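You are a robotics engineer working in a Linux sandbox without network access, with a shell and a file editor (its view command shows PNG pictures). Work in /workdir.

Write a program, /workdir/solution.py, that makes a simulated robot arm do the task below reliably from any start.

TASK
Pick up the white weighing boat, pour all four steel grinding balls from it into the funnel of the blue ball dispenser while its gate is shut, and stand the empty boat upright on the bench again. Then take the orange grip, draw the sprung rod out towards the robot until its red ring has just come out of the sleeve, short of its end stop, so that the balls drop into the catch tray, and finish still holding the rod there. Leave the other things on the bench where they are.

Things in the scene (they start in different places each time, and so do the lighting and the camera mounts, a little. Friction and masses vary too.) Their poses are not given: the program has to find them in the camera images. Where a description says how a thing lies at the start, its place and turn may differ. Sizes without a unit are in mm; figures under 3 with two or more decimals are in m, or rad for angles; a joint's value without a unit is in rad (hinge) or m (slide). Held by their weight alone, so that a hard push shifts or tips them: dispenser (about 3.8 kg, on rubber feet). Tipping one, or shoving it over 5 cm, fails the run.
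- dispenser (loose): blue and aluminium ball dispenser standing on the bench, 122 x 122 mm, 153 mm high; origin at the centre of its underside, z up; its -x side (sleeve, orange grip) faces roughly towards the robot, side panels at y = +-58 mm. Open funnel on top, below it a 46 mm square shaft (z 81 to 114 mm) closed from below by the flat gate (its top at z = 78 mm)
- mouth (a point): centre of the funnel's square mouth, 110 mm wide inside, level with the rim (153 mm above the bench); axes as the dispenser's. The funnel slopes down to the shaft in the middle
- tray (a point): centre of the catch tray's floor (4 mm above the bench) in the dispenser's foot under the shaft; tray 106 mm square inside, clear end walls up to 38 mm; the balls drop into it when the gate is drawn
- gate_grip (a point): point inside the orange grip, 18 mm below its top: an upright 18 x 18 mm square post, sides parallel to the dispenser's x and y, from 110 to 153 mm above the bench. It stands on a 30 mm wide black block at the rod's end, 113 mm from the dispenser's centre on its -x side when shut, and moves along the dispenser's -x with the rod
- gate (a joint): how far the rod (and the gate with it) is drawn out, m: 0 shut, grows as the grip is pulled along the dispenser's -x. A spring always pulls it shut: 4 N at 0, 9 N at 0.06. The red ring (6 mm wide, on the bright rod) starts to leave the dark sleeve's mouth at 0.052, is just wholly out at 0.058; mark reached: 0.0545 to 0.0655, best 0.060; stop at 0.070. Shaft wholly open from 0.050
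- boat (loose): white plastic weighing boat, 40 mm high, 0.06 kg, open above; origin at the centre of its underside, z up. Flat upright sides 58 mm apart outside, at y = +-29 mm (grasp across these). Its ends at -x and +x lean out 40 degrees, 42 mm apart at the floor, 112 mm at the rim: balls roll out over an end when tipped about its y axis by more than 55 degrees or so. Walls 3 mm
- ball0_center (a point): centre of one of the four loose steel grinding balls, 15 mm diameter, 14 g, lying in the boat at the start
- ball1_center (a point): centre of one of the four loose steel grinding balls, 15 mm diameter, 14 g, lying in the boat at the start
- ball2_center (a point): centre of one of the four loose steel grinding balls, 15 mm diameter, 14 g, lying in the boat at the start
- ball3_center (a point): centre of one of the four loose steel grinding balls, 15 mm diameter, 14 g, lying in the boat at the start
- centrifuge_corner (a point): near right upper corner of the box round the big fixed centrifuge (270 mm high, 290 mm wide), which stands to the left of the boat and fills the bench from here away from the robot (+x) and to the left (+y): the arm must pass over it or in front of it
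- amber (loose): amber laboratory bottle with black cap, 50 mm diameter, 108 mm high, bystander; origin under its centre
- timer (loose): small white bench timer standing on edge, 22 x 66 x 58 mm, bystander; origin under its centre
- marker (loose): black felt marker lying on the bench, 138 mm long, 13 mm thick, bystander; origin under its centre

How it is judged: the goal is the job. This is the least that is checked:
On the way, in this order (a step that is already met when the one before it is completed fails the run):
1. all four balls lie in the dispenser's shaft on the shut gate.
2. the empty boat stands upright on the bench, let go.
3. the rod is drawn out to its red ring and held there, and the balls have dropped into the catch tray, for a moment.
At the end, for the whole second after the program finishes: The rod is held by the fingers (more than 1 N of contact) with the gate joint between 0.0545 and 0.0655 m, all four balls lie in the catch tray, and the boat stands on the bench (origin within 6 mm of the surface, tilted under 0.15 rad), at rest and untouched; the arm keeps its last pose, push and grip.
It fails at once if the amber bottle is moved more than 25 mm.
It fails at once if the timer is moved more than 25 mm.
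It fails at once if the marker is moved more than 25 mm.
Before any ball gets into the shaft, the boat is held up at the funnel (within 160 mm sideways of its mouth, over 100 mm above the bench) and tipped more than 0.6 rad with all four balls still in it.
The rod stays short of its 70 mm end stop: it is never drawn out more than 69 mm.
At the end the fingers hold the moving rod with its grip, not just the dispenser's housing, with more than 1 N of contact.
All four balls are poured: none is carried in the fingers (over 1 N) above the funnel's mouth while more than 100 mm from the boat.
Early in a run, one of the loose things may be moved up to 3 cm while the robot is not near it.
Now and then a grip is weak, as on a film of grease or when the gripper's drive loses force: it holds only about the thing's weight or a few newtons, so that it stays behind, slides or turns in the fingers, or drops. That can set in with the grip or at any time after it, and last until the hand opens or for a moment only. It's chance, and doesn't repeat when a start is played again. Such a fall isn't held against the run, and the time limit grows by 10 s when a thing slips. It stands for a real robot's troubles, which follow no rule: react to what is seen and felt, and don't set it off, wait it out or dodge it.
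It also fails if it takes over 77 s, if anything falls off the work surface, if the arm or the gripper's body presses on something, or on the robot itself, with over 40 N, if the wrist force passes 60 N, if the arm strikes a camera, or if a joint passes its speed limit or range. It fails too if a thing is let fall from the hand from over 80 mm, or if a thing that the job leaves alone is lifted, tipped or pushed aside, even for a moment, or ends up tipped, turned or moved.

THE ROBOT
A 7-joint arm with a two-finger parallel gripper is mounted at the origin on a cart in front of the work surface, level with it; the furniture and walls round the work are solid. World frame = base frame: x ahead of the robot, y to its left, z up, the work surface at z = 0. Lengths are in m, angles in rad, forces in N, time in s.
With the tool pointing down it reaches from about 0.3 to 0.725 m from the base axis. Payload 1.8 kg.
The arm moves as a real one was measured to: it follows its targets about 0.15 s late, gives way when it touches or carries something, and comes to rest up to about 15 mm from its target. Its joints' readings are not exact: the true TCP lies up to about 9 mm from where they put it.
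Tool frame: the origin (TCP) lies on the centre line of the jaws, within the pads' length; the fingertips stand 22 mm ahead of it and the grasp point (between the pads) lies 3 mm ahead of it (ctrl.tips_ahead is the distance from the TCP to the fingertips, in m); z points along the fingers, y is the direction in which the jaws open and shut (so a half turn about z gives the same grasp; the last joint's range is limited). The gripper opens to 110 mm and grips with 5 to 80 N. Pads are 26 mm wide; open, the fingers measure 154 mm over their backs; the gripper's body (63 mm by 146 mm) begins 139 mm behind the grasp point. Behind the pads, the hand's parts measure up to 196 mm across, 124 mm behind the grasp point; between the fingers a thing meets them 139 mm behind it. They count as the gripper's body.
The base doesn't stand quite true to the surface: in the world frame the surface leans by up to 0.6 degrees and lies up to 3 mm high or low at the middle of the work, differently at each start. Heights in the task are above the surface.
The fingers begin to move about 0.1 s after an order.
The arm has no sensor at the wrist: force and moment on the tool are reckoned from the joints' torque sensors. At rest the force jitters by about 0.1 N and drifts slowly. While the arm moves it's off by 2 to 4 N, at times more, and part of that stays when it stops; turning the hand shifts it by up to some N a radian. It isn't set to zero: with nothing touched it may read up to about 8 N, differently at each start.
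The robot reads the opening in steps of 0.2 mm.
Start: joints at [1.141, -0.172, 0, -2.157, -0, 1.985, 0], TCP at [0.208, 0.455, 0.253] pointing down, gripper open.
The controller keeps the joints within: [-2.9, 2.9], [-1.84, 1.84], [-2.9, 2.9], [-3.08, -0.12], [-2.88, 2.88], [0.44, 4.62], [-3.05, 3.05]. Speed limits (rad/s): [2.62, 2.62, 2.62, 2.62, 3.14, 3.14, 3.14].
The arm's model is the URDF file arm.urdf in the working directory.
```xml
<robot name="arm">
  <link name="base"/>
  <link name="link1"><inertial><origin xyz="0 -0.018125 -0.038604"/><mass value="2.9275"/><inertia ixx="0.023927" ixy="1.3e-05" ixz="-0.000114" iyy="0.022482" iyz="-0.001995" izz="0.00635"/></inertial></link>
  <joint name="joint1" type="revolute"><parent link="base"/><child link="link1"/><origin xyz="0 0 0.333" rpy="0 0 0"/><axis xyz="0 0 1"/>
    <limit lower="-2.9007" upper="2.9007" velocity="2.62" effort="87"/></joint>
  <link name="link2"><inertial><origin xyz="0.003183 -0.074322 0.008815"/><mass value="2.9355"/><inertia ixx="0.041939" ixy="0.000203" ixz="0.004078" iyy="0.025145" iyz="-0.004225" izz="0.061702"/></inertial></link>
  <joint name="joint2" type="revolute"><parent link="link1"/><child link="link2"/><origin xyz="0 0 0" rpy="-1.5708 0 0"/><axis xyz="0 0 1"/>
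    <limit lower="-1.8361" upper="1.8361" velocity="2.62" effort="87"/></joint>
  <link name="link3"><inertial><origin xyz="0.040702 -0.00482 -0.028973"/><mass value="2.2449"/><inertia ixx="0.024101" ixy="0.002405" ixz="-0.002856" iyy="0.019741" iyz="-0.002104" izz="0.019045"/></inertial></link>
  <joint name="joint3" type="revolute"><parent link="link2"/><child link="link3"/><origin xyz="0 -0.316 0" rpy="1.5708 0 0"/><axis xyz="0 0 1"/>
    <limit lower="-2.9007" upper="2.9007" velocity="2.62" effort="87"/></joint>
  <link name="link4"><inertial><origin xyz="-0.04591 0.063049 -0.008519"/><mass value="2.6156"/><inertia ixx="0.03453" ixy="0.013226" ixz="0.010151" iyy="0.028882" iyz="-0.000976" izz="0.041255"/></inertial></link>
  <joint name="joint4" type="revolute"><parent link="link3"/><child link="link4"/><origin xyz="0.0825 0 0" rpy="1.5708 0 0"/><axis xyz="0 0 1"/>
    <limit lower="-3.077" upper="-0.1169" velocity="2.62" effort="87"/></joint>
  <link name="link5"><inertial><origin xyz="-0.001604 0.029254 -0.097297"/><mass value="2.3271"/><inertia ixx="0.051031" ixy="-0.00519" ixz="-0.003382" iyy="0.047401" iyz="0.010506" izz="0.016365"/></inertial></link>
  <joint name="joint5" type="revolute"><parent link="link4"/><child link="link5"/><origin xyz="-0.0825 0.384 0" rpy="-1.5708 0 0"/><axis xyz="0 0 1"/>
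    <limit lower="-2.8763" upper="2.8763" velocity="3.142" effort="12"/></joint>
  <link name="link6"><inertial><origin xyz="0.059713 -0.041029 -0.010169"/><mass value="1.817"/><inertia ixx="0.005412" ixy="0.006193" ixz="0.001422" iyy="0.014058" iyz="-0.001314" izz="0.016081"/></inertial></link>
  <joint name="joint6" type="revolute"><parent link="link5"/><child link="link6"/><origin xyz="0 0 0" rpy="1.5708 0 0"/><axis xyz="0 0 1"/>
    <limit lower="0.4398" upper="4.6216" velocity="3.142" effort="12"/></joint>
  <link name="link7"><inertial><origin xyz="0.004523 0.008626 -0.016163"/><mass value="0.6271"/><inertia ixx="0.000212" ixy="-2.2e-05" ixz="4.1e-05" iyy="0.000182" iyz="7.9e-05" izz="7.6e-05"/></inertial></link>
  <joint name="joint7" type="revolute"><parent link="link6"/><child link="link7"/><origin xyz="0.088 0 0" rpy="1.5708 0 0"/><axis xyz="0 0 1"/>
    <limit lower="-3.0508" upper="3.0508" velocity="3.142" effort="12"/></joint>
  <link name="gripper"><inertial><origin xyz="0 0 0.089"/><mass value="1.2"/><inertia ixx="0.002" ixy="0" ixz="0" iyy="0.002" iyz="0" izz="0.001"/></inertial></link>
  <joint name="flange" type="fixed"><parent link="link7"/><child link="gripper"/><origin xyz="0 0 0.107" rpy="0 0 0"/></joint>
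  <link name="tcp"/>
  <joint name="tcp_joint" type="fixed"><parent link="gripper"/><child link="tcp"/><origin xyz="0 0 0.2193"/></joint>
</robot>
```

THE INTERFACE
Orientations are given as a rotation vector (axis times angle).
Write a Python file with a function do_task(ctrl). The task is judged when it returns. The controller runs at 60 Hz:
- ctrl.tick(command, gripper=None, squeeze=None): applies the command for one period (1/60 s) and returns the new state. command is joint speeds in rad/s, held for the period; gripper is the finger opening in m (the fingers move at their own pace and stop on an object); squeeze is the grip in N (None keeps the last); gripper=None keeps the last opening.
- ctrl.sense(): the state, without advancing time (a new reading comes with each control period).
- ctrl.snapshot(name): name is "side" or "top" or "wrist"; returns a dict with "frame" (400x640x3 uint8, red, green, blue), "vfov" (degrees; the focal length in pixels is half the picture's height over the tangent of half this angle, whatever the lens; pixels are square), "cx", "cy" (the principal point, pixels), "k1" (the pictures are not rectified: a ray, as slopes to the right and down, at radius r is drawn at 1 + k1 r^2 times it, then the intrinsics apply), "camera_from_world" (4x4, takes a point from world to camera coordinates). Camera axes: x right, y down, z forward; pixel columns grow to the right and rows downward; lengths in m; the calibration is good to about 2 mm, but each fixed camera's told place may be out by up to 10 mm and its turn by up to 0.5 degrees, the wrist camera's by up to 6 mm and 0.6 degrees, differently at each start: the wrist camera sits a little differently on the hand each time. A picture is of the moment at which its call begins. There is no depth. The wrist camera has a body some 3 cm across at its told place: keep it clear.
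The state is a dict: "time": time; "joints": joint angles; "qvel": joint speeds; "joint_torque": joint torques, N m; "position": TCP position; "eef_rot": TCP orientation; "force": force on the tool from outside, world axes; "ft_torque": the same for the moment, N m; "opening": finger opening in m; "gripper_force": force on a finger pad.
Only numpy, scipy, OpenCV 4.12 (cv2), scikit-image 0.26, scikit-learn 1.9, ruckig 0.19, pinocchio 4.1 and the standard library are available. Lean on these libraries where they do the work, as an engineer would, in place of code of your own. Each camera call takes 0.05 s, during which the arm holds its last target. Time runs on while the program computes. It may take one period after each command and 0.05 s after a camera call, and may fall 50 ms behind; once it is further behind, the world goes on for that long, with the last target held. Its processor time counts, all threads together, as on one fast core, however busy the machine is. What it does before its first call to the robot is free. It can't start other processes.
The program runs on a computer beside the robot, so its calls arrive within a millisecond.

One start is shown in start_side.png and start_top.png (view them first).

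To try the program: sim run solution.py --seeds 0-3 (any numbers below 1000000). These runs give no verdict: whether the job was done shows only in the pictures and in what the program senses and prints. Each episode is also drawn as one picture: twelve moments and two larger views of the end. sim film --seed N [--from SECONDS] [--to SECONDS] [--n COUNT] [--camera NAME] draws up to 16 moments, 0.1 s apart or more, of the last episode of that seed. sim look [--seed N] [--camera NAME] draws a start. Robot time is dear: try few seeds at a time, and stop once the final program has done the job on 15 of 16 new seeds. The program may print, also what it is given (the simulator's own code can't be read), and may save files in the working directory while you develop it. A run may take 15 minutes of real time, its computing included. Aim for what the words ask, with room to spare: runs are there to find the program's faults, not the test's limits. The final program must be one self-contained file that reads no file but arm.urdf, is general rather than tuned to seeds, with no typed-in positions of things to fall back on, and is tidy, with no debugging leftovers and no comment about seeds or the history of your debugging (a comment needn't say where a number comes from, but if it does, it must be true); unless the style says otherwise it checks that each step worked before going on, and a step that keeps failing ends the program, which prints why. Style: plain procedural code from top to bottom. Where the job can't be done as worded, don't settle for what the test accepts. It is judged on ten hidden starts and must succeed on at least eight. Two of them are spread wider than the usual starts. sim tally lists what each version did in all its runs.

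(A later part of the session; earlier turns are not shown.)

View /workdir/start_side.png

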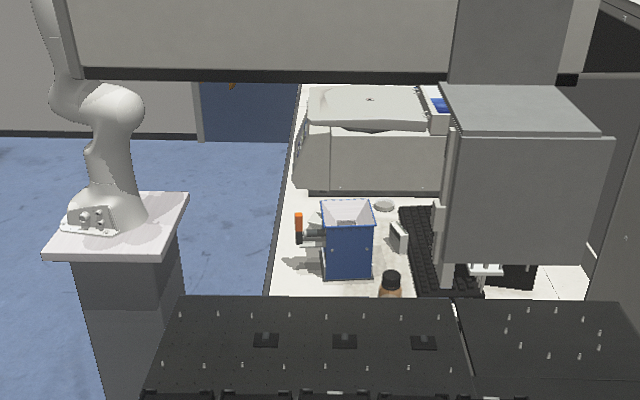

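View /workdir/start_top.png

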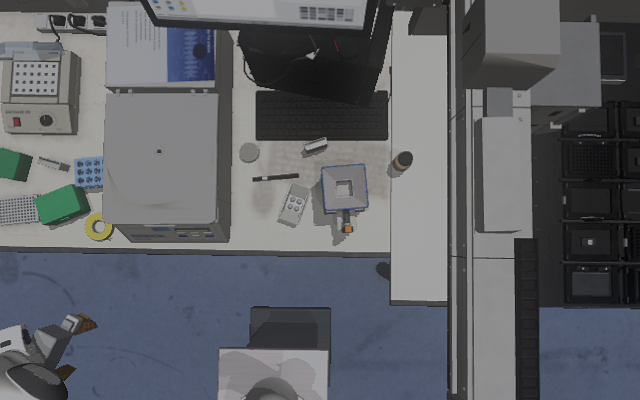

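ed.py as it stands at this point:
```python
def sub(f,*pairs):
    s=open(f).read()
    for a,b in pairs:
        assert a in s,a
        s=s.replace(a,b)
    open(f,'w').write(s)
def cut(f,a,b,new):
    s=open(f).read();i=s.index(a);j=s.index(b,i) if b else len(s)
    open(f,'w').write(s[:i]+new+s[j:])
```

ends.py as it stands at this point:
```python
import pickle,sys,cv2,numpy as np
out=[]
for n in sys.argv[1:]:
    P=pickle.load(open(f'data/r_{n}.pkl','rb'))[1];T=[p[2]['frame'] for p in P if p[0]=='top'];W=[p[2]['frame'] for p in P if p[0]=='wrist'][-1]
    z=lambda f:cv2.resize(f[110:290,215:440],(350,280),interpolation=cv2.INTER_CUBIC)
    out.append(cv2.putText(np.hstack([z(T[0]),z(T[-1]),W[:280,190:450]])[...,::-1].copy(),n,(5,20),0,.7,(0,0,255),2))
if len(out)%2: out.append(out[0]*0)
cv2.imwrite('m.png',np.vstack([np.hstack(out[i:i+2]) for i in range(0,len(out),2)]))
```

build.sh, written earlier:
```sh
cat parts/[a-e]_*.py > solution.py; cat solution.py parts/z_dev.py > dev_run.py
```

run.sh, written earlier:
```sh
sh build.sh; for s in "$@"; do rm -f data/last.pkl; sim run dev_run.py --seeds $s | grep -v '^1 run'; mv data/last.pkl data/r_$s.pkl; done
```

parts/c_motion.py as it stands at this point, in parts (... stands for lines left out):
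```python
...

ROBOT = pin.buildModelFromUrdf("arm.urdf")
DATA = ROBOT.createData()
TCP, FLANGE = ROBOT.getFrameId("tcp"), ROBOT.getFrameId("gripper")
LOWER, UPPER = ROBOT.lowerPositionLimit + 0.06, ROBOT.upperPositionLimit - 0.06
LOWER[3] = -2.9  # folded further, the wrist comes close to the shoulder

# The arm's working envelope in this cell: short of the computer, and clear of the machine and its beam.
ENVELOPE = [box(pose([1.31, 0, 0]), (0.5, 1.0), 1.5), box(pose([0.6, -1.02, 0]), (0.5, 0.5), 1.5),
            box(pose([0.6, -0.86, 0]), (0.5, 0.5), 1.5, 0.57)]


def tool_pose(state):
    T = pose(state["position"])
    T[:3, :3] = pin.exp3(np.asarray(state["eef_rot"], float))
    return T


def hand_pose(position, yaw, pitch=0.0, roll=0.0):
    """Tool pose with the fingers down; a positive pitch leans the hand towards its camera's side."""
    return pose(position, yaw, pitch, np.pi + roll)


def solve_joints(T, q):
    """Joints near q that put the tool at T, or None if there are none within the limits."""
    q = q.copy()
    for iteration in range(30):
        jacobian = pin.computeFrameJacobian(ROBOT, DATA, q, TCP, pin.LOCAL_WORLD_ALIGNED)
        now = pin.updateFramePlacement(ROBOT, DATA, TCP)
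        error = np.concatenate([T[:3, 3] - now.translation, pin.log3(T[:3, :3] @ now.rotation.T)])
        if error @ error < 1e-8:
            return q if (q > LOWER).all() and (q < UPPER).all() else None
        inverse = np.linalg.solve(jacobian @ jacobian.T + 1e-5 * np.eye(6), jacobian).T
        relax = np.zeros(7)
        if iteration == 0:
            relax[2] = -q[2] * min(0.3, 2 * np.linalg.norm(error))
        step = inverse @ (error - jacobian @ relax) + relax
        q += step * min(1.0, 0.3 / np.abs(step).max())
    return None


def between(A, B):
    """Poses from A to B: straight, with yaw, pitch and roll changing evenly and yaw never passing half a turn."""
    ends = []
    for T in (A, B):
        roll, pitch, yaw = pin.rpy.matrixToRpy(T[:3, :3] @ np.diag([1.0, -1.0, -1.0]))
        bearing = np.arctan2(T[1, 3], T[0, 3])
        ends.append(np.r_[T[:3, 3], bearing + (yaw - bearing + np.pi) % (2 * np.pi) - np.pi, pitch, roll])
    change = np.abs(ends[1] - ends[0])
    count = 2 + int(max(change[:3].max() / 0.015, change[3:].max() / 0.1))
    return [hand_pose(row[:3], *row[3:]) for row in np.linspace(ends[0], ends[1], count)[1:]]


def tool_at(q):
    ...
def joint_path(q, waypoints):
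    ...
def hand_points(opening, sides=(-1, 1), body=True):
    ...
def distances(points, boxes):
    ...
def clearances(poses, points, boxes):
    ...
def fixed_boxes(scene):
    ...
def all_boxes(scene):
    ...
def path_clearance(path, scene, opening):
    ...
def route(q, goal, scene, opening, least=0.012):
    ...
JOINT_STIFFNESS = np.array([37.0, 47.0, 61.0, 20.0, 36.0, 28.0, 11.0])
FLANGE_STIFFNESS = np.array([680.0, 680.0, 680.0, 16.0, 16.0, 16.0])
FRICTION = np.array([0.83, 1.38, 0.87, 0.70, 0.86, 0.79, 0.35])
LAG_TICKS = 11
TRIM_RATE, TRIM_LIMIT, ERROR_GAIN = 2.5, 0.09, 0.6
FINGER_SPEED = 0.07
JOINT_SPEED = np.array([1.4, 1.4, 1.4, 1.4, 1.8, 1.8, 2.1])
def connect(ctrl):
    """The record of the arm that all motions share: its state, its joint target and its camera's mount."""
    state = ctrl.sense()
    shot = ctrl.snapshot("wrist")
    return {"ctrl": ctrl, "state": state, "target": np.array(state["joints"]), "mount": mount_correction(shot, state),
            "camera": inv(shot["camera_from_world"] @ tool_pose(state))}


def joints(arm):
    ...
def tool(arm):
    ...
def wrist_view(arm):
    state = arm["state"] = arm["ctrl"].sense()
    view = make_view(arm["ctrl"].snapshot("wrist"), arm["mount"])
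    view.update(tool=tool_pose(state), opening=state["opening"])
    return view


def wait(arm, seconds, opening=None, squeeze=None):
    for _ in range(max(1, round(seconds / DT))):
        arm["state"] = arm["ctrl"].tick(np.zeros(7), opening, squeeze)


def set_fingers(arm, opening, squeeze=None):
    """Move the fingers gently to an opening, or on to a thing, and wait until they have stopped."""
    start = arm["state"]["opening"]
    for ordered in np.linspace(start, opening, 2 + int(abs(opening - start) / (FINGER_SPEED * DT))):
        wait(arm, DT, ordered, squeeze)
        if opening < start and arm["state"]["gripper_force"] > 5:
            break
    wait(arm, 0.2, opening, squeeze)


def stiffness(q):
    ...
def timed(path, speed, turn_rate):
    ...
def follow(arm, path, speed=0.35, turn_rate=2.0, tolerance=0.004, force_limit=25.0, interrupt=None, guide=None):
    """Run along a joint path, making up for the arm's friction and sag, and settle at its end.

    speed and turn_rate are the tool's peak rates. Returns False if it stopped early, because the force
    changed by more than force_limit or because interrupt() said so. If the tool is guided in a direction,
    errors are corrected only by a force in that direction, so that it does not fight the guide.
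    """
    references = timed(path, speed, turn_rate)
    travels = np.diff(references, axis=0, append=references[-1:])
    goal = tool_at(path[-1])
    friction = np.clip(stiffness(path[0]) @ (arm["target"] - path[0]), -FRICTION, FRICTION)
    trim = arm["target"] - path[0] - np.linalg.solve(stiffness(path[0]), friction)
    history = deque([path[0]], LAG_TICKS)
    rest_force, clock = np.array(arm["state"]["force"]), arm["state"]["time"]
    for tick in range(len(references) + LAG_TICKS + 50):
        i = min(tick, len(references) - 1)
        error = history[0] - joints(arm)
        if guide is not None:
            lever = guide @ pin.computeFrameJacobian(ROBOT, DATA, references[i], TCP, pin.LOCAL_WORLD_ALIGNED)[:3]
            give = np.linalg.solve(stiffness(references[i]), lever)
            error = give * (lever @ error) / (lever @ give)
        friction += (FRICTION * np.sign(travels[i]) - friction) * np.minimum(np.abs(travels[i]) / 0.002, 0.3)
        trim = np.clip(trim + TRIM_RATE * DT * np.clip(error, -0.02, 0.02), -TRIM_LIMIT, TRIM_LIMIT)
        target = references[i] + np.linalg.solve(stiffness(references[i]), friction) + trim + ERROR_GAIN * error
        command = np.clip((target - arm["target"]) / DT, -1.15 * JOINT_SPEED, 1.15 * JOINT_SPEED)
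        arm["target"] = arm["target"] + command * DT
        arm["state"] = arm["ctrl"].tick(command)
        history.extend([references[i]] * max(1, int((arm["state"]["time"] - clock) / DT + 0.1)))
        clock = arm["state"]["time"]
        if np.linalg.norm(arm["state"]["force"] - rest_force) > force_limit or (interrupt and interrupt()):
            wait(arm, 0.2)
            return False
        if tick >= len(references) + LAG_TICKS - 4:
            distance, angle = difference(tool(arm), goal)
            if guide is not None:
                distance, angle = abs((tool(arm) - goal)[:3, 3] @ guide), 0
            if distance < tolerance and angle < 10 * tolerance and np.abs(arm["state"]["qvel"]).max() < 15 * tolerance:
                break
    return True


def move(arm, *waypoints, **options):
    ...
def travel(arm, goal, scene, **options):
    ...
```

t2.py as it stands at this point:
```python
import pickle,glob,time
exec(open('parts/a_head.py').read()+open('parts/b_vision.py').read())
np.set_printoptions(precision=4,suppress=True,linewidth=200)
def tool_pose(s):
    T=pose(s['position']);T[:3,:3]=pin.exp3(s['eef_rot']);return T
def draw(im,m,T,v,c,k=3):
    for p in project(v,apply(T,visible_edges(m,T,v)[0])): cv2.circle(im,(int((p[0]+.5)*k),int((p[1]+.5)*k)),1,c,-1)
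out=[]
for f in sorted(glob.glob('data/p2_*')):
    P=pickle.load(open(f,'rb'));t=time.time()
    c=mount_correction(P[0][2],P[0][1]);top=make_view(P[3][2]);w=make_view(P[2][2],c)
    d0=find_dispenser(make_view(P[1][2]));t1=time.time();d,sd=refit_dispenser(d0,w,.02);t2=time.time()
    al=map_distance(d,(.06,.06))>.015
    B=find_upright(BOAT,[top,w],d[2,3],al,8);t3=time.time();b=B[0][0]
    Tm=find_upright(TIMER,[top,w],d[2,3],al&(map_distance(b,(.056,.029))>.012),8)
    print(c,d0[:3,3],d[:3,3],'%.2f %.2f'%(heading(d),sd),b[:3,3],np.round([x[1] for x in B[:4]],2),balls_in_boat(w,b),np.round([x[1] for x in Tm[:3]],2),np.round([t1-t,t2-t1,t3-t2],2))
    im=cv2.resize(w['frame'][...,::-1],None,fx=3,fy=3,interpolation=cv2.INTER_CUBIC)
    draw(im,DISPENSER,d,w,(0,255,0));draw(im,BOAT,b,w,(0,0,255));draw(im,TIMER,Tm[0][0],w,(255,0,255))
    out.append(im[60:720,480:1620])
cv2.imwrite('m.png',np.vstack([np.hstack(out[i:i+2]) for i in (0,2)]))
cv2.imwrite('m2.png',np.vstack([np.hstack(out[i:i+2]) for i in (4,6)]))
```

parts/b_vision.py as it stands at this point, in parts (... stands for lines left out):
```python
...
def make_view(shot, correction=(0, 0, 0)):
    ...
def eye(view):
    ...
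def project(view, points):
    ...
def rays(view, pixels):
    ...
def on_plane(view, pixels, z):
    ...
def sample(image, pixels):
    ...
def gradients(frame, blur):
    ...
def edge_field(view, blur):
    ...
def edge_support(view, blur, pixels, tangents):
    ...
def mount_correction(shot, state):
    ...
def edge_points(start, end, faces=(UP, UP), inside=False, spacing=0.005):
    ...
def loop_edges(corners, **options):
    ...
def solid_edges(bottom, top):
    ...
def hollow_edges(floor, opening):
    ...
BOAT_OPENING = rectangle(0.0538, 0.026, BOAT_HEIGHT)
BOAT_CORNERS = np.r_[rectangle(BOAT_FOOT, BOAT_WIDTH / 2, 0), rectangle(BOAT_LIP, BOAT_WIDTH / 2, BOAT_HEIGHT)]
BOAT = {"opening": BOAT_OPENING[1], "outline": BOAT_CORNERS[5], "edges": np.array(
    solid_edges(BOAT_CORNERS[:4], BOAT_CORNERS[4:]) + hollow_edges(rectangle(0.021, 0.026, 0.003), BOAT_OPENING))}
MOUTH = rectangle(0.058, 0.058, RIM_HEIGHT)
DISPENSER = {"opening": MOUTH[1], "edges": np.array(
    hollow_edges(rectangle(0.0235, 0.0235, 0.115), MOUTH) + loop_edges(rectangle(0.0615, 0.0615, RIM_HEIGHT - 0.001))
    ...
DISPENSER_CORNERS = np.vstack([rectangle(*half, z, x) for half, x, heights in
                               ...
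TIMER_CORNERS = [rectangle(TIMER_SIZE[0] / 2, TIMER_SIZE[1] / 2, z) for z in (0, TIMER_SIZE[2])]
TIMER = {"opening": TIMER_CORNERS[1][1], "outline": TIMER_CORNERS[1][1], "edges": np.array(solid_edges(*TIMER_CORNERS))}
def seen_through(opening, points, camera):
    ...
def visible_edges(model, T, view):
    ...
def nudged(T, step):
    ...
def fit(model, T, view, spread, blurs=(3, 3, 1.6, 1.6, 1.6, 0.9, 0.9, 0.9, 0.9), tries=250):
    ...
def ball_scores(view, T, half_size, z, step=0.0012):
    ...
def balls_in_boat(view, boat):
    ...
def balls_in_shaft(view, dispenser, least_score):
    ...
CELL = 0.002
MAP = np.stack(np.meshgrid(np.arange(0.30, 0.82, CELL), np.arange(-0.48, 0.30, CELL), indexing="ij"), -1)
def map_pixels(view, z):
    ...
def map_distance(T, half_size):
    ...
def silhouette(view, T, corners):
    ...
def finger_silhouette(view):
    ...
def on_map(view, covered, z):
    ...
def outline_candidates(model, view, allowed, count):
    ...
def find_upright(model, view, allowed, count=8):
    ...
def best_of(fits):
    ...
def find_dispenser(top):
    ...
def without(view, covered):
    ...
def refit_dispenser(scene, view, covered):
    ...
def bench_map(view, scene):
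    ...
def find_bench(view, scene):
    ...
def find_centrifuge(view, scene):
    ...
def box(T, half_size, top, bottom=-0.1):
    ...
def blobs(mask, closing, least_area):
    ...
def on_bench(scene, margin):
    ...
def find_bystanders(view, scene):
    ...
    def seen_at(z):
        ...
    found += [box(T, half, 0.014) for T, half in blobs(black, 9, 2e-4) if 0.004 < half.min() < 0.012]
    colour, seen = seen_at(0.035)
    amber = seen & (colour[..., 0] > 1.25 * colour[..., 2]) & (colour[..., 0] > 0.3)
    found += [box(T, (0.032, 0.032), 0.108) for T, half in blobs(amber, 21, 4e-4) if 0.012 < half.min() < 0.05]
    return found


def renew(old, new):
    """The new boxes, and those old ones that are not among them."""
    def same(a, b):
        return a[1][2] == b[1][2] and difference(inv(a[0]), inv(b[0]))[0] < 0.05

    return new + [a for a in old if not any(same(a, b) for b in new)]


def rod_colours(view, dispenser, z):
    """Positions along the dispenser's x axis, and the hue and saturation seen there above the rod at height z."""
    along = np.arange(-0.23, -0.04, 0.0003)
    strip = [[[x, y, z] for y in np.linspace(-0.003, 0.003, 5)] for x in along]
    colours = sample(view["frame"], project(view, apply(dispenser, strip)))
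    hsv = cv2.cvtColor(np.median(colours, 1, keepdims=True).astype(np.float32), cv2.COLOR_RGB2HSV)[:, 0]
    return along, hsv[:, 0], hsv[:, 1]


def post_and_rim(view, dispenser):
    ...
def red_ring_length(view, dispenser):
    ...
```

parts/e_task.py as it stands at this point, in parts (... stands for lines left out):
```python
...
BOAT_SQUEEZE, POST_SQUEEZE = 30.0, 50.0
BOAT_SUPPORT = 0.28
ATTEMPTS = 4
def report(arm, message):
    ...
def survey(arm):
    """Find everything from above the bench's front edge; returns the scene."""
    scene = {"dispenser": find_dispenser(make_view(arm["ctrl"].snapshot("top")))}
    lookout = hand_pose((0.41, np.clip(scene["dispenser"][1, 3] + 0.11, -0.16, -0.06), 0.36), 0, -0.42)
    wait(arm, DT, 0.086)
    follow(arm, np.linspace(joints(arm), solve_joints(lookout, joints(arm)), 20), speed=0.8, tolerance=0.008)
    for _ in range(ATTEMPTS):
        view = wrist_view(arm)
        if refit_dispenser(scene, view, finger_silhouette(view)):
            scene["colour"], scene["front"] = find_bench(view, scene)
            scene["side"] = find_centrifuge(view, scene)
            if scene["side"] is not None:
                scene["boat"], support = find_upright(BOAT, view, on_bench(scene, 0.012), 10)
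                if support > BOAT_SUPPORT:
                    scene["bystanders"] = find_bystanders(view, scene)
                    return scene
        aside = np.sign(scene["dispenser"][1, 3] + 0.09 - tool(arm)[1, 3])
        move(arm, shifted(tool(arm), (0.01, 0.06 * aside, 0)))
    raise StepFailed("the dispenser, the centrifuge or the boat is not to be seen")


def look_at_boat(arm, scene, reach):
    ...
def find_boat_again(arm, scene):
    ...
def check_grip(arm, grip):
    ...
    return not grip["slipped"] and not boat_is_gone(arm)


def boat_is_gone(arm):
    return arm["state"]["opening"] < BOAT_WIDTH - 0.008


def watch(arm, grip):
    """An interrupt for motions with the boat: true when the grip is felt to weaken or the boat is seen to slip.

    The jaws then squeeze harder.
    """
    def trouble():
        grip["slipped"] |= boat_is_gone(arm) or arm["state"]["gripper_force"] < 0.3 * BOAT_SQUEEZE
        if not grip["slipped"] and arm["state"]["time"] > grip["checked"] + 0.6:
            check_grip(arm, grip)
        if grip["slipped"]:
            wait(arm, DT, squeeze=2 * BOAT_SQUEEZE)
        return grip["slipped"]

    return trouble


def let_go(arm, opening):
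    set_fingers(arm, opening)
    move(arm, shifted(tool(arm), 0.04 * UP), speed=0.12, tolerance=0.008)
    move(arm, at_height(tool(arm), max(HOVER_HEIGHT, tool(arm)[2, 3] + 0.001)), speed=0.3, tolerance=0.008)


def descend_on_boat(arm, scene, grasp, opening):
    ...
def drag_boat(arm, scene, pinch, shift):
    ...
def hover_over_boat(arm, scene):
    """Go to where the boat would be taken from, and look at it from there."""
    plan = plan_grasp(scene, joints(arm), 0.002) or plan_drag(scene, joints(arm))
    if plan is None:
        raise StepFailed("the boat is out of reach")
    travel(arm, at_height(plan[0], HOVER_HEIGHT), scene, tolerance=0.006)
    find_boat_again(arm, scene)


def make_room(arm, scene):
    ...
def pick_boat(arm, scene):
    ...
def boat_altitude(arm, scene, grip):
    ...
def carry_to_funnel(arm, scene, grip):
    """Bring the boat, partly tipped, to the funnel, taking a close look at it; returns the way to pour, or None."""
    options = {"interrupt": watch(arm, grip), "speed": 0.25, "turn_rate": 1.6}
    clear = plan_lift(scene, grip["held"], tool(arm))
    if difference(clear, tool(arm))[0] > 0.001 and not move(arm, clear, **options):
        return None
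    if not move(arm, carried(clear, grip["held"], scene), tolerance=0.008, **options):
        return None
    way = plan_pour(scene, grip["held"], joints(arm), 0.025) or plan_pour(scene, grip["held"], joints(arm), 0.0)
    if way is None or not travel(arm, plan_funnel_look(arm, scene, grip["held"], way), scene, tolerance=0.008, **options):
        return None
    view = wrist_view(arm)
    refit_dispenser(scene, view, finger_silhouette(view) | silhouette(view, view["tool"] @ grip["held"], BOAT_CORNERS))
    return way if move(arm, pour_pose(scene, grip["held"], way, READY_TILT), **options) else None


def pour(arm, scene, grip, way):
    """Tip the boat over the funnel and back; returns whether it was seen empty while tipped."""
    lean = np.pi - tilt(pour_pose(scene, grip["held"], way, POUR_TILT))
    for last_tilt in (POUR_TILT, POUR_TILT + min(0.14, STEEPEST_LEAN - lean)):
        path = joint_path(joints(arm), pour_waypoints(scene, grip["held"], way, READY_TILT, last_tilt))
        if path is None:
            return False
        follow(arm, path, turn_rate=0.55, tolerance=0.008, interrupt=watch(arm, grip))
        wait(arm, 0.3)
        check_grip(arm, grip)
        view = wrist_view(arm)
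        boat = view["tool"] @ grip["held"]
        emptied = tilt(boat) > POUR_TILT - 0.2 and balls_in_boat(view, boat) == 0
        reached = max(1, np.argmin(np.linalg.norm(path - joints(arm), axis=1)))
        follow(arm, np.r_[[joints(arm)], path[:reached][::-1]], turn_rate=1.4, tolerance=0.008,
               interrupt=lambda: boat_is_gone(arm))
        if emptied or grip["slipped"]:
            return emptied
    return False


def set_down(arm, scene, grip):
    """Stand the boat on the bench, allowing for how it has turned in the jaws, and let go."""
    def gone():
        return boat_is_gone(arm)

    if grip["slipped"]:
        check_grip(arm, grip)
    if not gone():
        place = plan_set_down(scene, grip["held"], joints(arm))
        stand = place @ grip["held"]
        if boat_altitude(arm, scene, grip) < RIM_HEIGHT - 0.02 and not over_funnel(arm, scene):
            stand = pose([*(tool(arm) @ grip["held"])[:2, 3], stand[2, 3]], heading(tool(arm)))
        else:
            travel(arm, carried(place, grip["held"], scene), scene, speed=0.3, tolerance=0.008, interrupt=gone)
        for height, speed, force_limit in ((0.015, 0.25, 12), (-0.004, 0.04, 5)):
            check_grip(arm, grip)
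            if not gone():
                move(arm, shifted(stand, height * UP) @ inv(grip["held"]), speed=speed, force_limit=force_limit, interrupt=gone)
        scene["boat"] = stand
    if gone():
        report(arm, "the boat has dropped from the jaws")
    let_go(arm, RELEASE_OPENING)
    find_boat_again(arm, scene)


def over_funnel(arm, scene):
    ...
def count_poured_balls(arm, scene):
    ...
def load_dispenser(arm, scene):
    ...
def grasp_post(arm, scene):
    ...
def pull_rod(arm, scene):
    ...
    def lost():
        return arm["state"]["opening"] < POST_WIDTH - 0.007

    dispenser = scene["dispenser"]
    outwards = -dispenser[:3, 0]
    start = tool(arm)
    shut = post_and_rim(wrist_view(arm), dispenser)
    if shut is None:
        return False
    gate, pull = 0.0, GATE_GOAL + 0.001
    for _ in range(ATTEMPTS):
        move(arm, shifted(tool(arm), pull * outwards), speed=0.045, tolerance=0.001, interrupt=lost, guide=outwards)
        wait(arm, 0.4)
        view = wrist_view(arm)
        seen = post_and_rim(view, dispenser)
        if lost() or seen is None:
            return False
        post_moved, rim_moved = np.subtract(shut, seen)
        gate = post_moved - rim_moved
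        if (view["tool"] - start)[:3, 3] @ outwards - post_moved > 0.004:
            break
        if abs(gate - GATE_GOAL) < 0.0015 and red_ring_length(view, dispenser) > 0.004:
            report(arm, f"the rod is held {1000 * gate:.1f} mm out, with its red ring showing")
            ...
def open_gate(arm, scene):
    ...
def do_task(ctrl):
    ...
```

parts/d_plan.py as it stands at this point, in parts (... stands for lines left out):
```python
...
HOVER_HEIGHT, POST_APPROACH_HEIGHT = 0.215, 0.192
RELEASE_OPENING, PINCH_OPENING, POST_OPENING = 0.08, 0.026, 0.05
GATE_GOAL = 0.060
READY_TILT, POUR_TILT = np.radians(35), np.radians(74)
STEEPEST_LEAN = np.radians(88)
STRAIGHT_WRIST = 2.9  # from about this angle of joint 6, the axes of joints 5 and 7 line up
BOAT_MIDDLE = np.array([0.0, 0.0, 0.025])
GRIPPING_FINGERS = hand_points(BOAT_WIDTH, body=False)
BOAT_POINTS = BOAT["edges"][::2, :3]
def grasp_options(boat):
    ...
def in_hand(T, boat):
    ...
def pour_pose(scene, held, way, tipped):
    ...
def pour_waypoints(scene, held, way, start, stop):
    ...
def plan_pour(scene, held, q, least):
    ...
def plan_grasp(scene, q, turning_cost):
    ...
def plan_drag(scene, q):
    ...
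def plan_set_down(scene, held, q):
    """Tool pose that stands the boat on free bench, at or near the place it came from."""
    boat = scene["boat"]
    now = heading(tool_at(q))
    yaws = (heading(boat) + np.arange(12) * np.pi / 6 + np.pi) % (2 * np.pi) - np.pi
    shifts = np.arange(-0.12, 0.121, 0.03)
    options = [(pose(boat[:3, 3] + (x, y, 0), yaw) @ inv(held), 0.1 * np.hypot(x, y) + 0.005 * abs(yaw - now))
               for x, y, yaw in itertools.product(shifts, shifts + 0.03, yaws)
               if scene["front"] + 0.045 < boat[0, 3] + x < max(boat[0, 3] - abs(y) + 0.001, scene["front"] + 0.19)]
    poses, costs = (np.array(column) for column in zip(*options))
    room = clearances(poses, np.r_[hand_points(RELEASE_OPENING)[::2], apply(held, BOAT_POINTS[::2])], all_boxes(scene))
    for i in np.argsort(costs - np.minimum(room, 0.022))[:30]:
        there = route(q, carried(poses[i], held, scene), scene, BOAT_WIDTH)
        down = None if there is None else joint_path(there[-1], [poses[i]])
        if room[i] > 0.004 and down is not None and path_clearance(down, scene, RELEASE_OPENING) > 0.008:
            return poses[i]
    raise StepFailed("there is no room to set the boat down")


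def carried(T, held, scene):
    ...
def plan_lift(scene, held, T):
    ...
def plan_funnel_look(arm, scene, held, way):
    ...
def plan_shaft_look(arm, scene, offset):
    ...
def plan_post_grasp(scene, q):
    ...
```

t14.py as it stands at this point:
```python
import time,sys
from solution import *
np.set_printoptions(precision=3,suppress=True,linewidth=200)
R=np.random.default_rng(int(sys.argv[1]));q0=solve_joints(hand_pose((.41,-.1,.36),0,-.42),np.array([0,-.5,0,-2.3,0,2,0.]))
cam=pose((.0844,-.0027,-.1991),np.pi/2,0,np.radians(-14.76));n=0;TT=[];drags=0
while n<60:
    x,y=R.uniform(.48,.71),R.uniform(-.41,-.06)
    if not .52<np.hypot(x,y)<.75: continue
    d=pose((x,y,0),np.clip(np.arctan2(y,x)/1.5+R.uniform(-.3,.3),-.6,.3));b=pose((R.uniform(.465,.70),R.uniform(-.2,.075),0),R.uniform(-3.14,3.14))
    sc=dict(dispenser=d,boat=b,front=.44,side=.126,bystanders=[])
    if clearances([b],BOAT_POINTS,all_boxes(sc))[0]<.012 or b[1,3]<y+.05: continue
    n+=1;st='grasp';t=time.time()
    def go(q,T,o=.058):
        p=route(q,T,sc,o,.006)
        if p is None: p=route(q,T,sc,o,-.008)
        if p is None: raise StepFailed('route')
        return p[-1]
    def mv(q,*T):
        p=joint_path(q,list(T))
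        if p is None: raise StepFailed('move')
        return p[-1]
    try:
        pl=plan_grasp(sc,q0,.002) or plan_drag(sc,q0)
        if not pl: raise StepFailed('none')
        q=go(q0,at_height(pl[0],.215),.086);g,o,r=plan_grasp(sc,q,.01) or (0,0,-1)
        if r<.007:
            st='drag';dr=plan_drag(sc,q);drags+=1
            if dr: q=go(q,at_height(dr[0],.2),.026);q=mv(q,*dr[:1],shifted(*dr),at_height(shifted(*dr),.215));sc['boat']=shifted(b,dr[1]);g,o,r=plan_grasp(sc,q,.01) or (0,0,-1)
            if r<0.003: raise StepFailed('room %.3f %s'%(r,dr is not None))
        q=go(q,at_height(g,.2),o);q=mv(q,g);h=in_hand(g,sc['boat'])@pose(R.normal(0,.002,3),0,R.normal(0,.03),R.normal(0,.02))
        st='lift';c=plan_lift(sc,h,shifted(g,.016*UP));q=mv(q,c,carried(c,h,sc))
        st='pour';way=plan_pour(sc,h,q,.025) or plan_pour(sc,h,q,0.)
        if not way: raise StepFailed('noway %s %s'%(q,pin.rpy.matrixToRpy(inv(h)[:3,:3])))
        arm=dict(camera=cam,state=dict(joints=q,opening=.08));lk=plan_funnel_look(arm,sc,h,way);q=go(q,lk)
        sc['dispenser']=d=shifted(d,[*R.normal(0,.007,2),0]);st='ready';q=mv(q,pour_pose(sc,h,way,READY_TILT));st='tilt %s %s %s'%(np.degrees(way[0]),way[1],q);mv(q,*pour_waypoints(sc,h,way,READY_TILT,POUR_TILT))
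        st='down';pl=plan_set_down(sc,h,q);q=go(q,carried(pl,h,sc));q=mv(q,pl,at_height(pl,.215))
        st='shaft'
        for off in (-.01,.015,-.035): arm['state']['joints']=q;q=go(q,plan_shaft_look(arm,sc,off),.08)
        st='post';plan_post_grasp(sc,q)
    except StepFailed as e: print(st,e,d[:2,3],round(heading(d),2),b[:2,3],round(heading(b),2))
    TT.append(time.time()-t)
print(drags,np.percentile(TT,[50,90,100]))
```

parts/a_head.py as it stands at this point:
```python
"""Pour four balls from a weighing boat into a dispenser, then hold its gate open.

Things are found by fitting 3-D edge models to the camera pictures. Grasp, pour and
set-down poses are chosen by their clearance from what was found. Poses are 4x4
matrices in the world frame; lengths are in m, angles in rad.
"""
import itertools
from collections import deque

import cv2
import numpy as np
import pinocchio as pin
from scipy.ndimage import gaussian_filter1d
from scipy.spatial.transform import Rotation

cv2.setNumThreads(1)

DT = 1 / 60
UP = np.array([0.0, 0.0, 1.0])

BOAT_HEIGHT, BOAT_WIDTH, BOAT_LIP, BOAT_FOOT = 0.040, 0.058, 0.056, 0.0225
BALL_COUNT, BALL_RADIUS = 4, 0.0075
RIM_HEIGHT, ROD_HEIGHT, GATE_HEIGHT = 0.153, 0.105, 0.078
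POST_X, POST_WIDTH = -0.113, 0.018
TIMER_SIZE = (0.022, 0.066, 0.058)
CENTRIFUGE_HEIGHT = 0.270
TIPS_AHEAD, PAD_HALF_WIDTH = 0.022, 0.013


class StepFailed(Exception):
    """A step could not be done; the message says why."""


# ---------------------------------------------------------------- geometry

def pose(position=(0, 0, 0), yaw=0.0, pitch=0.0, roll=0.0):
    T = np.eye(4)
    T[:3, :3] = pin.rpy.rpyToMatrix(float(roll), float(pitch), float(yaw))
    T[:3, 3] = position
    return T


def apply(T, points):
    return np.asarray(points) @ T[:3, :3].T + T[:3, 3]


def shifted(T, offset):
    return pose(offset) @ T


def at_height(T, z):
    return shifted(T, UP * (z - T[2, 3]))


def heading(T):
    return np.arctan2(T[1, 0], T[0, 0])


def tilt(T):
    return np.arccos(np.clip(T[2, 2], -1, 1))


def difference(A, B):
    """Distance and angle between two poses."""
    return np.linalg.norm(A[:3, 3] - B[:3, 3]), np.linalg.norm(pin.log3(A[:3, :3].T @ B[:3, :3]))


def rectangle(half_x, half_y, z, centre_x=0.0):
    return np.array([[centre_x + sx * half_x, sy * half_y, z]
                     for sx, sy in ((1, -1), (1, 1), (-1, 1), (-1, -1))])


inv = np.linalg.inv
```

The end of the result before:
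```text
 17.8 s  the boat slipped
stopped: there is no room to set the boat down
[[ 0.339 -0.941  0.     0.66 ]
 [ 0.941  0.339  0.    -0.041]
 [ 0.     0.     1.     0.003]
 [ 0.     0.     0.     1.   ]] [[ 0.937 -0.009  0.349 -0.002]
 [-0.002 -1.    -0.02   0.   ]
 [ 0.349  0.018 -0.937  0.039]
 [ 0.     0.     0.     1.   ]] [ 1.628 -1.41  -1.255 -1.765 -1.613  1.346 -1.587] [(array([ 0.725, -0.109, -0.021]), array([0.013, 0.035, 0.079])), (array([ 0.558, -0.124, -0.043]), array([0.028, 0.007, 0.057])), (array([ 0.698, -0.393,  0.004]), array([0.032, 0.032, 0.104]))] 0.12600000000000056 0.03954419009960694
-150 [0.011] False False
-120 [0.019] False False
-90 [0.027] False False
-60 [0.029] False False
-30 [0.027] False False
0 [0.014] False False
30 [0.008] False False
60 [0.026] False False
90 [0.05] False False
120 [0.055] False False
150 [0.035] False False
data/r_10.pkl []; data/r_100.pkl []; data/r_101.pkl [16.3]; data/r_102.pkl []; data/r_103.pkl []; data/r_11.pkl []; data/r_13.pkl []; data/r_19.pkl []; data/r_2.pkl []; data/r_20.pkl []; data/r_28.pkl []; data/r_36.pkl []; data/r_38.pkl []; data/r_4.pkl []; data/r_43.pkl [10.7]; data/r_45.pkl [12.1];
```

```bash
cd /workdir; python - <<'E'
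import pickle,numpy as np,glob
np.set_printoptions(precision=2,suppress=True,linewidth=200)
log=pickle.load(open('data/r_101.pkl','rb'))[0]
for l in log[::50]: print(round(l[2]['time'],1),l[2]['joints'],l[2]['position'])
for f in sorted(glob.glob('data/r_*.pkl')):
    log=pickle.load(open(f,'rb'))[0];q=np.array([l[2]['joints'] for l in log]);print(f,np.abs(q[:,2]).max().round(2),end='; ')
log=pickle.load(open('data/r_43.pkl','rb'))[0]
print([(round(s['time'],2),round(s['gripper_force'])) for c,g,s in log if 10.6<s['time']<11])
E
grep check_grip data/r_43.txt | head -5
```

```text
0.1 [ 1.14 -0.17  0.   -2.16  0.    1.99 -0.  ] [0.21 0.45 0.25]
0.9 [ 0.9  -0.44 -0.22 -2.25 -0.19  1.99  0.  ] [0.4  0.27 0.33]
1.8 [ 0.45 -1.04 -0.61 -2.54 -0.56  2.02  0.11] [ 0.41 -0.13  0.36]
3.1 [ 0.44 -1.02 -0.62 -2.52 -0.56  2.02  0.12] [ 0.41 -0.14  0.36]
4.0 [ 0.92 -0.54 -1.09 -2.28 -0.25  2.29 -0.71] [ 0.55 -0.08  0.27]
4.8 [ 1.81 -0.53 -1.85 -1.89 -0.26  2.21 -1.19] [ 0.65 -0.05  0.22]
6.0 [ 1.83 -0.62 -1.86 -1.89 -0.37  2.23 -1.14] [ 0.65 -0.05  0.19]
6.9 [ 1.9  -0.82 -1.97 -1.95 -0.59  2.4  -1.05] [ 0.66 -0.04  0.09]
7.8 [ 1.91 -0.81 -1.98 -1.95 -0.59  2.4  -1.05] [ 0.66 -0.05  0.09]
8.6 [ 1.94 -0.87 -2.03 -1.96 -0.68  2.44 -1.02] [ 0.66 -0.04  0.05]
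9.4 [ 1.95 -0.9  -2.04 -1.95 -0.7   2.45 -1.01] [ 0.66 -0.04  0.04]
10.3 [ 1.92 -0.89 -2.   -1.95 -0.7   2.42 -1.  ] [ 0.66 -0.04  0.06]
11.2 [ 1.8  -0.84 -1.79 -1.91 -0.66  2.23 -0.98] [ 0.66 -0.05  0.15]
12.1 [ 1.75 -0.84 -1.65 -1.83 -0.63  2.07 -0.97] [ 0.65 -0.05  0.22]
13.1 [ 1.8  -1.08 -1.54 -1.57 -1.03  1.63 -1.25] [ 0.64 -0.19  0.22]
13.9 [ 1.75 -1.35 -1.32 -1.54 -1.57  1.39 -1.66] [ 0.63 -0.34  0.22]
15.0 [ 1.66 -1.4  -1.27 -1.71 -1.61  1.35 -1.61] [ 0.6  -0.33  0.22]
15.9 [ 1.63 -1.43 -1.26 -1.82 -1.68  1.33 -1.55] [ 0.59 -0.32  0.21]
16.8 [ 1.62 -1.51 -1.26 -2.03 -1.93  1.26 -1.45] [ 0.59 -0.32  0.21]
17.7 [ 1.62 -1.42 -1.25 -1.77 -1.63  1.35 -1.59] [ 0.59 -0.33  0.22]
data/r_10.pkl 0.66; data/r_100.pkl 0.7; data/r_101.pkl 2.04; data/r_102.pkl 1.44; data/r_103.pkl 0.69; data/r_11.pkl 1.36; data/r_13.pkl 0.77; data/r_19.pkl 0.51; data/r_2.pkl 1.12; data/r_20.pkl 0.66; data/r_28.pkl 0.58; data/r_36.pkl 0.47; data/r_38.pkl 0.49; data/r_4.pkl 0.39; data/r_43.pkl 1.0; data/r_45.pkl 0.7; [(10.61, 30), (10.62, 30), (10.64, 30), (10.66, 30), (10.68, 30), (10.69, 30), (10.71, 30), (10.72, 22), (10.74, 19), (10.76, 18), (10.78, 18), (10.79, 17), (10.81, 17), (10.82, 17), (10.84, 17), (10.86, 17), (10.88, 17), (10.89, 17), (10.91, 17), (10.93, 17), (10.94, 17), (10.96, 17), (10.97, 17), (10.99, 17)]
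 10.4   [6] check_grip True [ 0.      0.      0.0002 -0.     -0.0001  0.0004] 
 11.0   [7] check_grip True [-0.0001  0.0002 -0.0002  0.0083  0.0022 -0.002 ] 
 11.6   [8] check_grip True [-0.0001  0.0001 -0.0001  0.0057  0.0031 -0.0007] 
 12.3   [9] check_grip True [-0.0001  0.0002 -0.0001  0.0081  0.0021 -0.0012] 
 12.9   [10] check_grip True [-0.0002  0.0001 -0.0007  0.0052  0.0059 -0.0013]
```

```bash
cd /workdir; python - <<'E'
from ed import *
cut('parts/c_motion.py',"def solve_joints","def between",'''def solve_joints(T, q):
    """Joints near q that put the tool at T with the elbow upright (joint 3 at zero); None if out of limits."""
    q = q * ELBOW_UPRIGHT
    for _ in range(30):
        jacobian = pin.computeFrameJacobian(ROBOT, DATA, q, TCP, pin.LOCAL_WORLD_ALIGNED) * ELBOW_UPRIGHT
        now = pin.updateFramePlacement(ROBOT, DATA, TCP)
        error = np.concatenate([T[:3, 3] - now.translation, pin.log3(T[:3, :3] @ now.rotation.T)])
        if error @ error < 1e-8:
            return q if (q > LOWER).all() and (q < UPPER).all() else None
        step = jacobian.T @ np.linalg.solve(jacobian @ jacobian.T + 1e-5 * np.eye(6), error)
        q = q + step * min(1.0, 0.3 / np.abs(step).max())
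    return None


''')
sub('parts/c_motion.py',("\n\n# The arm's working","\nELBOW_UPRIGHT = np.array([1, 1, 0, 1, 1, 1, 1])\n\n# The arm's working"))
cut('parts/b_vision.py',"def renew","def rod_colours",'''def renew(old, new):
    """The new boxes, and those old ones that have not been seen again as a whole."""
    def same(before, now):
        return (before[1][2] == now[1][2] and now[1][:2].max() > 0.8 * before[1][:2].max()
                and difference(inv(before[0]), inv(now[0]))[0] < 0.05)

    return new + [before for before in old if not any(same(before, now) for now in new)]


''')
f='parts/e_task.py'
sub(f,("    wait(arm, DT, 0.086)\n",""),('''        raise StepFailed("the boat is out of reach")
''','''        raise StepFailed("the boat is out of reach")
    wait(arm, DT, 0.086)
'''),("    travel(arm, at_height(plan[0], HOVER_HEIGHT), scene, tolerance=0.006)","    wait(arm, 0.2)\n    travel(arm, at_height(plan[0], HOVER_HEIGHT), scene, tolerance=0.006)"))
sub(f,("    wait(arm, DT, 0.086)\n    wait(arm, 0.2)\n","    wait(arm, 0.2, 0.086)\n"))
cut(f,"def pour(","def set_down",'''def pour(arm, scene, grip, way):
    """Tip the boat until it is empty, and back; returns whether it was seen empty.

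    After a slip the pour is finished from where the boat then sits in the jaws.
    """
    def gone():
        return boat_is_gone(arm)

    def tip_to(tipped, **options):
        now = tilt(tool(arm) @ grip["held"])
        path = joint_path(joints(arm), pour_waypoints(scene, grip["held"], way, now, tipped))
        return path is not None and follow(arm, path, tolerance=0.008, **options)

    emptied, last_tilt = False, POUR_TILT
    for _ in range(ATTEMPTS - 1):
        lean = np.pi - tilt(pour_pose(scene, grip["held"], way, READY_TILT))
        reached = tip_to(min(last_tilt, READY_TILT + STEEPEST_LEAN - lean), turn_rate=0.55,
                         interrupt=gone if grip["slipped"] else watch(arm, grip))
        wait(arm, 0.3 if reached else DT)
        check_grip(arm, grip)
        if gone():
            return False
        view = wrist_view(arm)
        boat = view["tool"] @ grip["held"]
        emptied = reached and tilt(boat) > POUR_TILT - 0.2 and balls_in_boat(view, boat) == 0
        if emptied:
            break
        last_tilt += 0.12 * reached
    tip_to(READY_TILT, turn_rate=1.4, interrupt=gone)
    return emptied


''')
sub('parts/d_plan.py',("shifts = np.arange(-0.12, 0.121, 0.03)","shifts = np.arange(-0.15, 0.121, 0.03)"),("itertools.product(shifts, shifts + 0.03, yaws)","itertools.product(shifts, -shifts, yaws)"))
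sub('t14.py',("st='tilt %s %s %s'%(np.degrees(way[0]),way[1],q);mv(q,*pour_waypoints(sc,h,way,READY_TILT,POUR_TILT))","st='tilt %s %s %s'%(np.degrees(way[0]),way[1],q);q=mv(q,*pour_waypoints(sc,h,way,READY_TILT,POUR_TILT));q=mv(q,*pour_waypoints(sc,h,way,POUR_TILT,READY_TILT))"))
import pickle
log=pickle.load(open('data/r_43.pkl','rb'))[0]
print([(round(s['time'],1),round(s['gripper_force']),round(s['opening']*1000,1)) for c,g,s in log[::30] if 9<s['time']<28])
E
sh build.sh; for i in 1 2 3 5; do OMP_NUM_THREADS=1 python t14.py $i > o$i.txt & done; wait; cat o[1235].txt
```

```text
[(9.1, 0, 73.9), (9.6, 30, 56.4), (10.1, 30, 56.4), (10.7, 30, 56.4), (11.2, 17, 56.9), (11.8, 17, 56.9), (12.3, 17, 56.9), (12.8, 17, 56.9), (13.4, 17, 56.9), (13.9, 17, 56.9), (14.5, 17, 56.9), (15.0, 17, 56.9), (15.7, 17, 56.9), (16.2, 17, 56.9), (16.8, 17, 56.9), (17.4, 17, 56.9), (17.9, 17, 56.9), (18.4, 17, 56.9), (18.9, 17, 56.9), (19.6, 17, 56.9), (20.1, 17, 56.9), (20.6, 17, 56.9), (21.1, 17, 56.9), (21.6, 17, 56.9), (22.1, 17, 56.9), (22.6, 17, 56.9), (23.1, 17, 56.9), (23.6, 17, 56.9), (24.1, 17, 56.9), (24.6, 17, 56.9), (25.1, 17, 56.9), (25.6, 17, 57.1), (26.1, 0, 79.6), (26.6, 0, 80.1), (27.1, 0, 80.1), (27.6, 0, 80.1)]
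drag room -0.009 False [ 0.563 -0.101] -0.29 [0.597 0.014] 2.7
4 [0.223 0.394 1.093]
drag room -0.011 False [ 0.518 -0.096] -0.3 [0.517 0.021] 2.93
grasp none [ 0.566 -0.11 ] 0.04 [0.608 0.065] 2.87
2 [0.212 0.326 0.925]
6 [0.216 0.376 1.233]
5 [0.2   0.35  3.011]
```

```bash
cd /workdir; python - <<'E'
from ed import *
f='parts/c_motion.py'
sub(f,('''its state, its joint target and its camera's mount."""''','''its state, its orders and its camera's mount."""'''),
('''"target": np.array(state["joints"]), "mount": mount_correction(shot, state),
            "camera"''','''"target": np.array(state["joints"]), "squeeze": None,
            "mount": mount_correction(shot, state), "camera"'''),
("def wait(arm, seconds, opening=None, squeeze=None):","def wait(arm, seconds, opening=None):"),("tick(np.zeros(7), opening, squeeze)","tick(np.zeros(7), opening, arm[\"squeeze\"])"),
("    start = arm[\"state\"][\"opening\"]\n","    arm[\"squeeze\"] = squeeze\n    start = arm[\"state\"][\"opening\"]\n"),("wait(arm, DT, ordered, squeeze)","wait(arm, DT, ordered)"),("wait(arm, 0.2, opening, squeeze)","wait(arm, 0.2, opening)"),
('.tick(command)','.tick(command, None, arm["squeeze"])'))
f='parts/e_task.py'
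cut(f,"def watch(","def let_go",'''def feel_grip(arm, grip):
    """Squeeze harder when the grip weakens or has slipped; returns whether the boat is gone."""
    force = arm["state"]["gripper_force"]
    grip["slipped"] |= boat_is_gone(arm) or force < 0.4 * BOAT_SQUEEZE
    if grip["slipped"] or force < 0.8 * BOAT_SQUEEZE:
        arm["squeeze"] = 2 * BOAT_SQUEEZE
    return boat_is_gone(arm)


def watch_grip(arm, grip):
    """Feel the grip, and look at it now and then; returns whether the boat has slipped."""
    feel_grip(arm, grip)
    if not grip["slipped"] and arm["state"]["time"] > grip["checked"] + 0.6:
        check_grip(arm, grip)
    return grip["slipped"]


''')
sub(f,('"interrupt": watch(arm, grip)','"interrupt": partial(watch_grip, arm, grip)'),("else watch(arm, grip))","else partial(watch_grip, arm, grip))"),
('''    def gone():
        return boat_is_gone(arm)

    def tip_to''','''    def tip_to'''),("    emptied, last_tilt = False","    gone = partial(feel_grip, arm, grip)\n    emptied, last_tilt = False"),
('''    def gone():
        return boat_is_gone(arm)

''','''    gone = partial(feel_grip, arm, grip)
'''),
('''> 0.004:
            break''','''> 0.004:
            break
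        if arm["state"]["gripper_force"] < 0.6 * POST_SQUEEZE:
            break'''))
sub(f,('''        if (view["tool"] - start)[:3, 3] @ outwards - post_moved > 0.004:
            break
        if arm["state"]["gripper_force"] < 0.6 * POST_SQUEEZE:
''','''        slip = (view["tool"] - start)[:3, 3] @ outwards - post_moved
        if slip > 0.004 or arm["state"]["gripper_force"] < 0.6 * POST_SQUEEZE:
'''))
sub('parts/a_head.py',("from collections import deque\n","from collections import deque\nfrom functools import partial\n"))
E
echo "[('pour',.8,.07,.0585),('pull_rod',3.0,.12,.0185)]" > data/fault.txt; sh run.sh 101
echo "[('make_room',1,99,.0595),('set_down',.6,.07,.0585)]" > data/fault.txt; sh run.sh 104
echo "[]" > data/fault.txt; grep -E "check_grip|pour|set_down" data/r_101.txt | tail -12;  grep -E "check_grip|pour|set_down" data/r_104.txt | (head -3; tail -5); python ends.py 101 104
```

View /workdir/m.png

```text
seed 101: ran (44.34 s, 1.21 s of it while the program computed)
  peaks (forces smoothed over 0.04 s; joint_speed as a share of its limit): {'wrist_N': 9.73, 'joint_speed': 0.57}
  printed:
      2.2   [2] plan_grasp [170. -20.  71.] 0.076 room [0.0179]
      4.4   [3] plan_grasp [170. -20.  70.] 0.076 room [0.0176]
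     16.5   [20] ball_scores boat [0.14 0.13 0.12 0.12]
     27.0   [24] ball_scores shaft [0.61 0.5  0.44 0.41]
     27.0 s  four balls are in the shaft and the boat stands on the bench
     34.0 s  the grip on the rod did not hold
     42.9 s  the rod is held 59.5 mm out, with its red ring showing
     42.9   [31] ball_scores shaft [0.24 0.23 0.2  0.19]
seed 101 drawn, picture: /workdir/pics/film_43_101.png
seed 104: ran (45.81 s, 1.52 s of it while the program computed)
  peaks (forces smoothed over 0.04 s; joint_speed as a share of its limit): {'wrist_N': 4.66, 'joint_speed': 0.63}
  printed:
      2.1   [2] plan_grasp [180. -20. -15.] 0.076 room [0.0169]
      4.2   [3] plan_grasp [180. -20. -15.] 0.076 room [0.0166]
     16.3   [20] ball_scores boat [0.13 0.13 0.12 0.11]
     26.9   [24] ball_scores shaft [0.51 0.48 0.44 0.4 ]
     26.9 s  four balls are in the shaft and the boat stands on the bench
     29.9 s  the grip on the rod did not hold
     34.2 s  the grip on the rod did not hold
     38.5 s  the grip on the rod did not hold
     42.7 s  the grip on the rod did not hold
    stopped: the rod could not be held at its mark
seed 104 drawn, picture: /workdir/pics/film_44_104.png
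 12.0   [11] check_grip True [-0.      0.      0.0003 -0.0003  0.0006  0.0005] 
 12.6   [12] check_grip True [ 0.0001  0.0001  0.0005  0.0006 -0.0005  0.0006] 
 13.2   [14] check_grip True [ 0.0001  0.0001  0.0004 -0.0007 -0.0073  0.0025] 
 13.8   [15] check_grip True [ 0.0001  0.      0.0003 -0.0014 -0.0081  0.0014] 
 14.5   [16] check_grip True [ 0.0001 -0.      0.0004 -0.0039 -0.004   0.0023] 
 15.1   [17] check_grip True [-0.0004  0.0001  0.0002  0.0004  0.0189 -0.0025] 
 15.7   [18] check_grip True [ 0.0012  0.0006  0.001  -0.0096 -0.0421 -0.0275] 
 16.5   [19] check_grip True [ 0.0007 -0.0001  0.0014 -0.0254 -0.0025 -0.0392] 
 18.0   [20] pour 
 19.8   [21] check_grip True [ 0.0014  0.      0.0023 -0.0377 -0.0029 -0.0437] 
 21.1   [22] check_grip True [ 0.0014  0.0003  0.0021 -0.0342 -0.0032 -0.0465] 
 25.1   [23] set_down 
  8.8   [6] check_grip True [ 0.     -0.      0.0004 -0.0011  0.0055 -0.0008] 
  9.4   [7] check_grip True [-0.     -0.0001  0.0004 -0.002   0.0086  0.0001] 
 10.0   [8] check_grip True [ 0.     -0.      0.     -0.0007 -0.0003 -0.0004]
```

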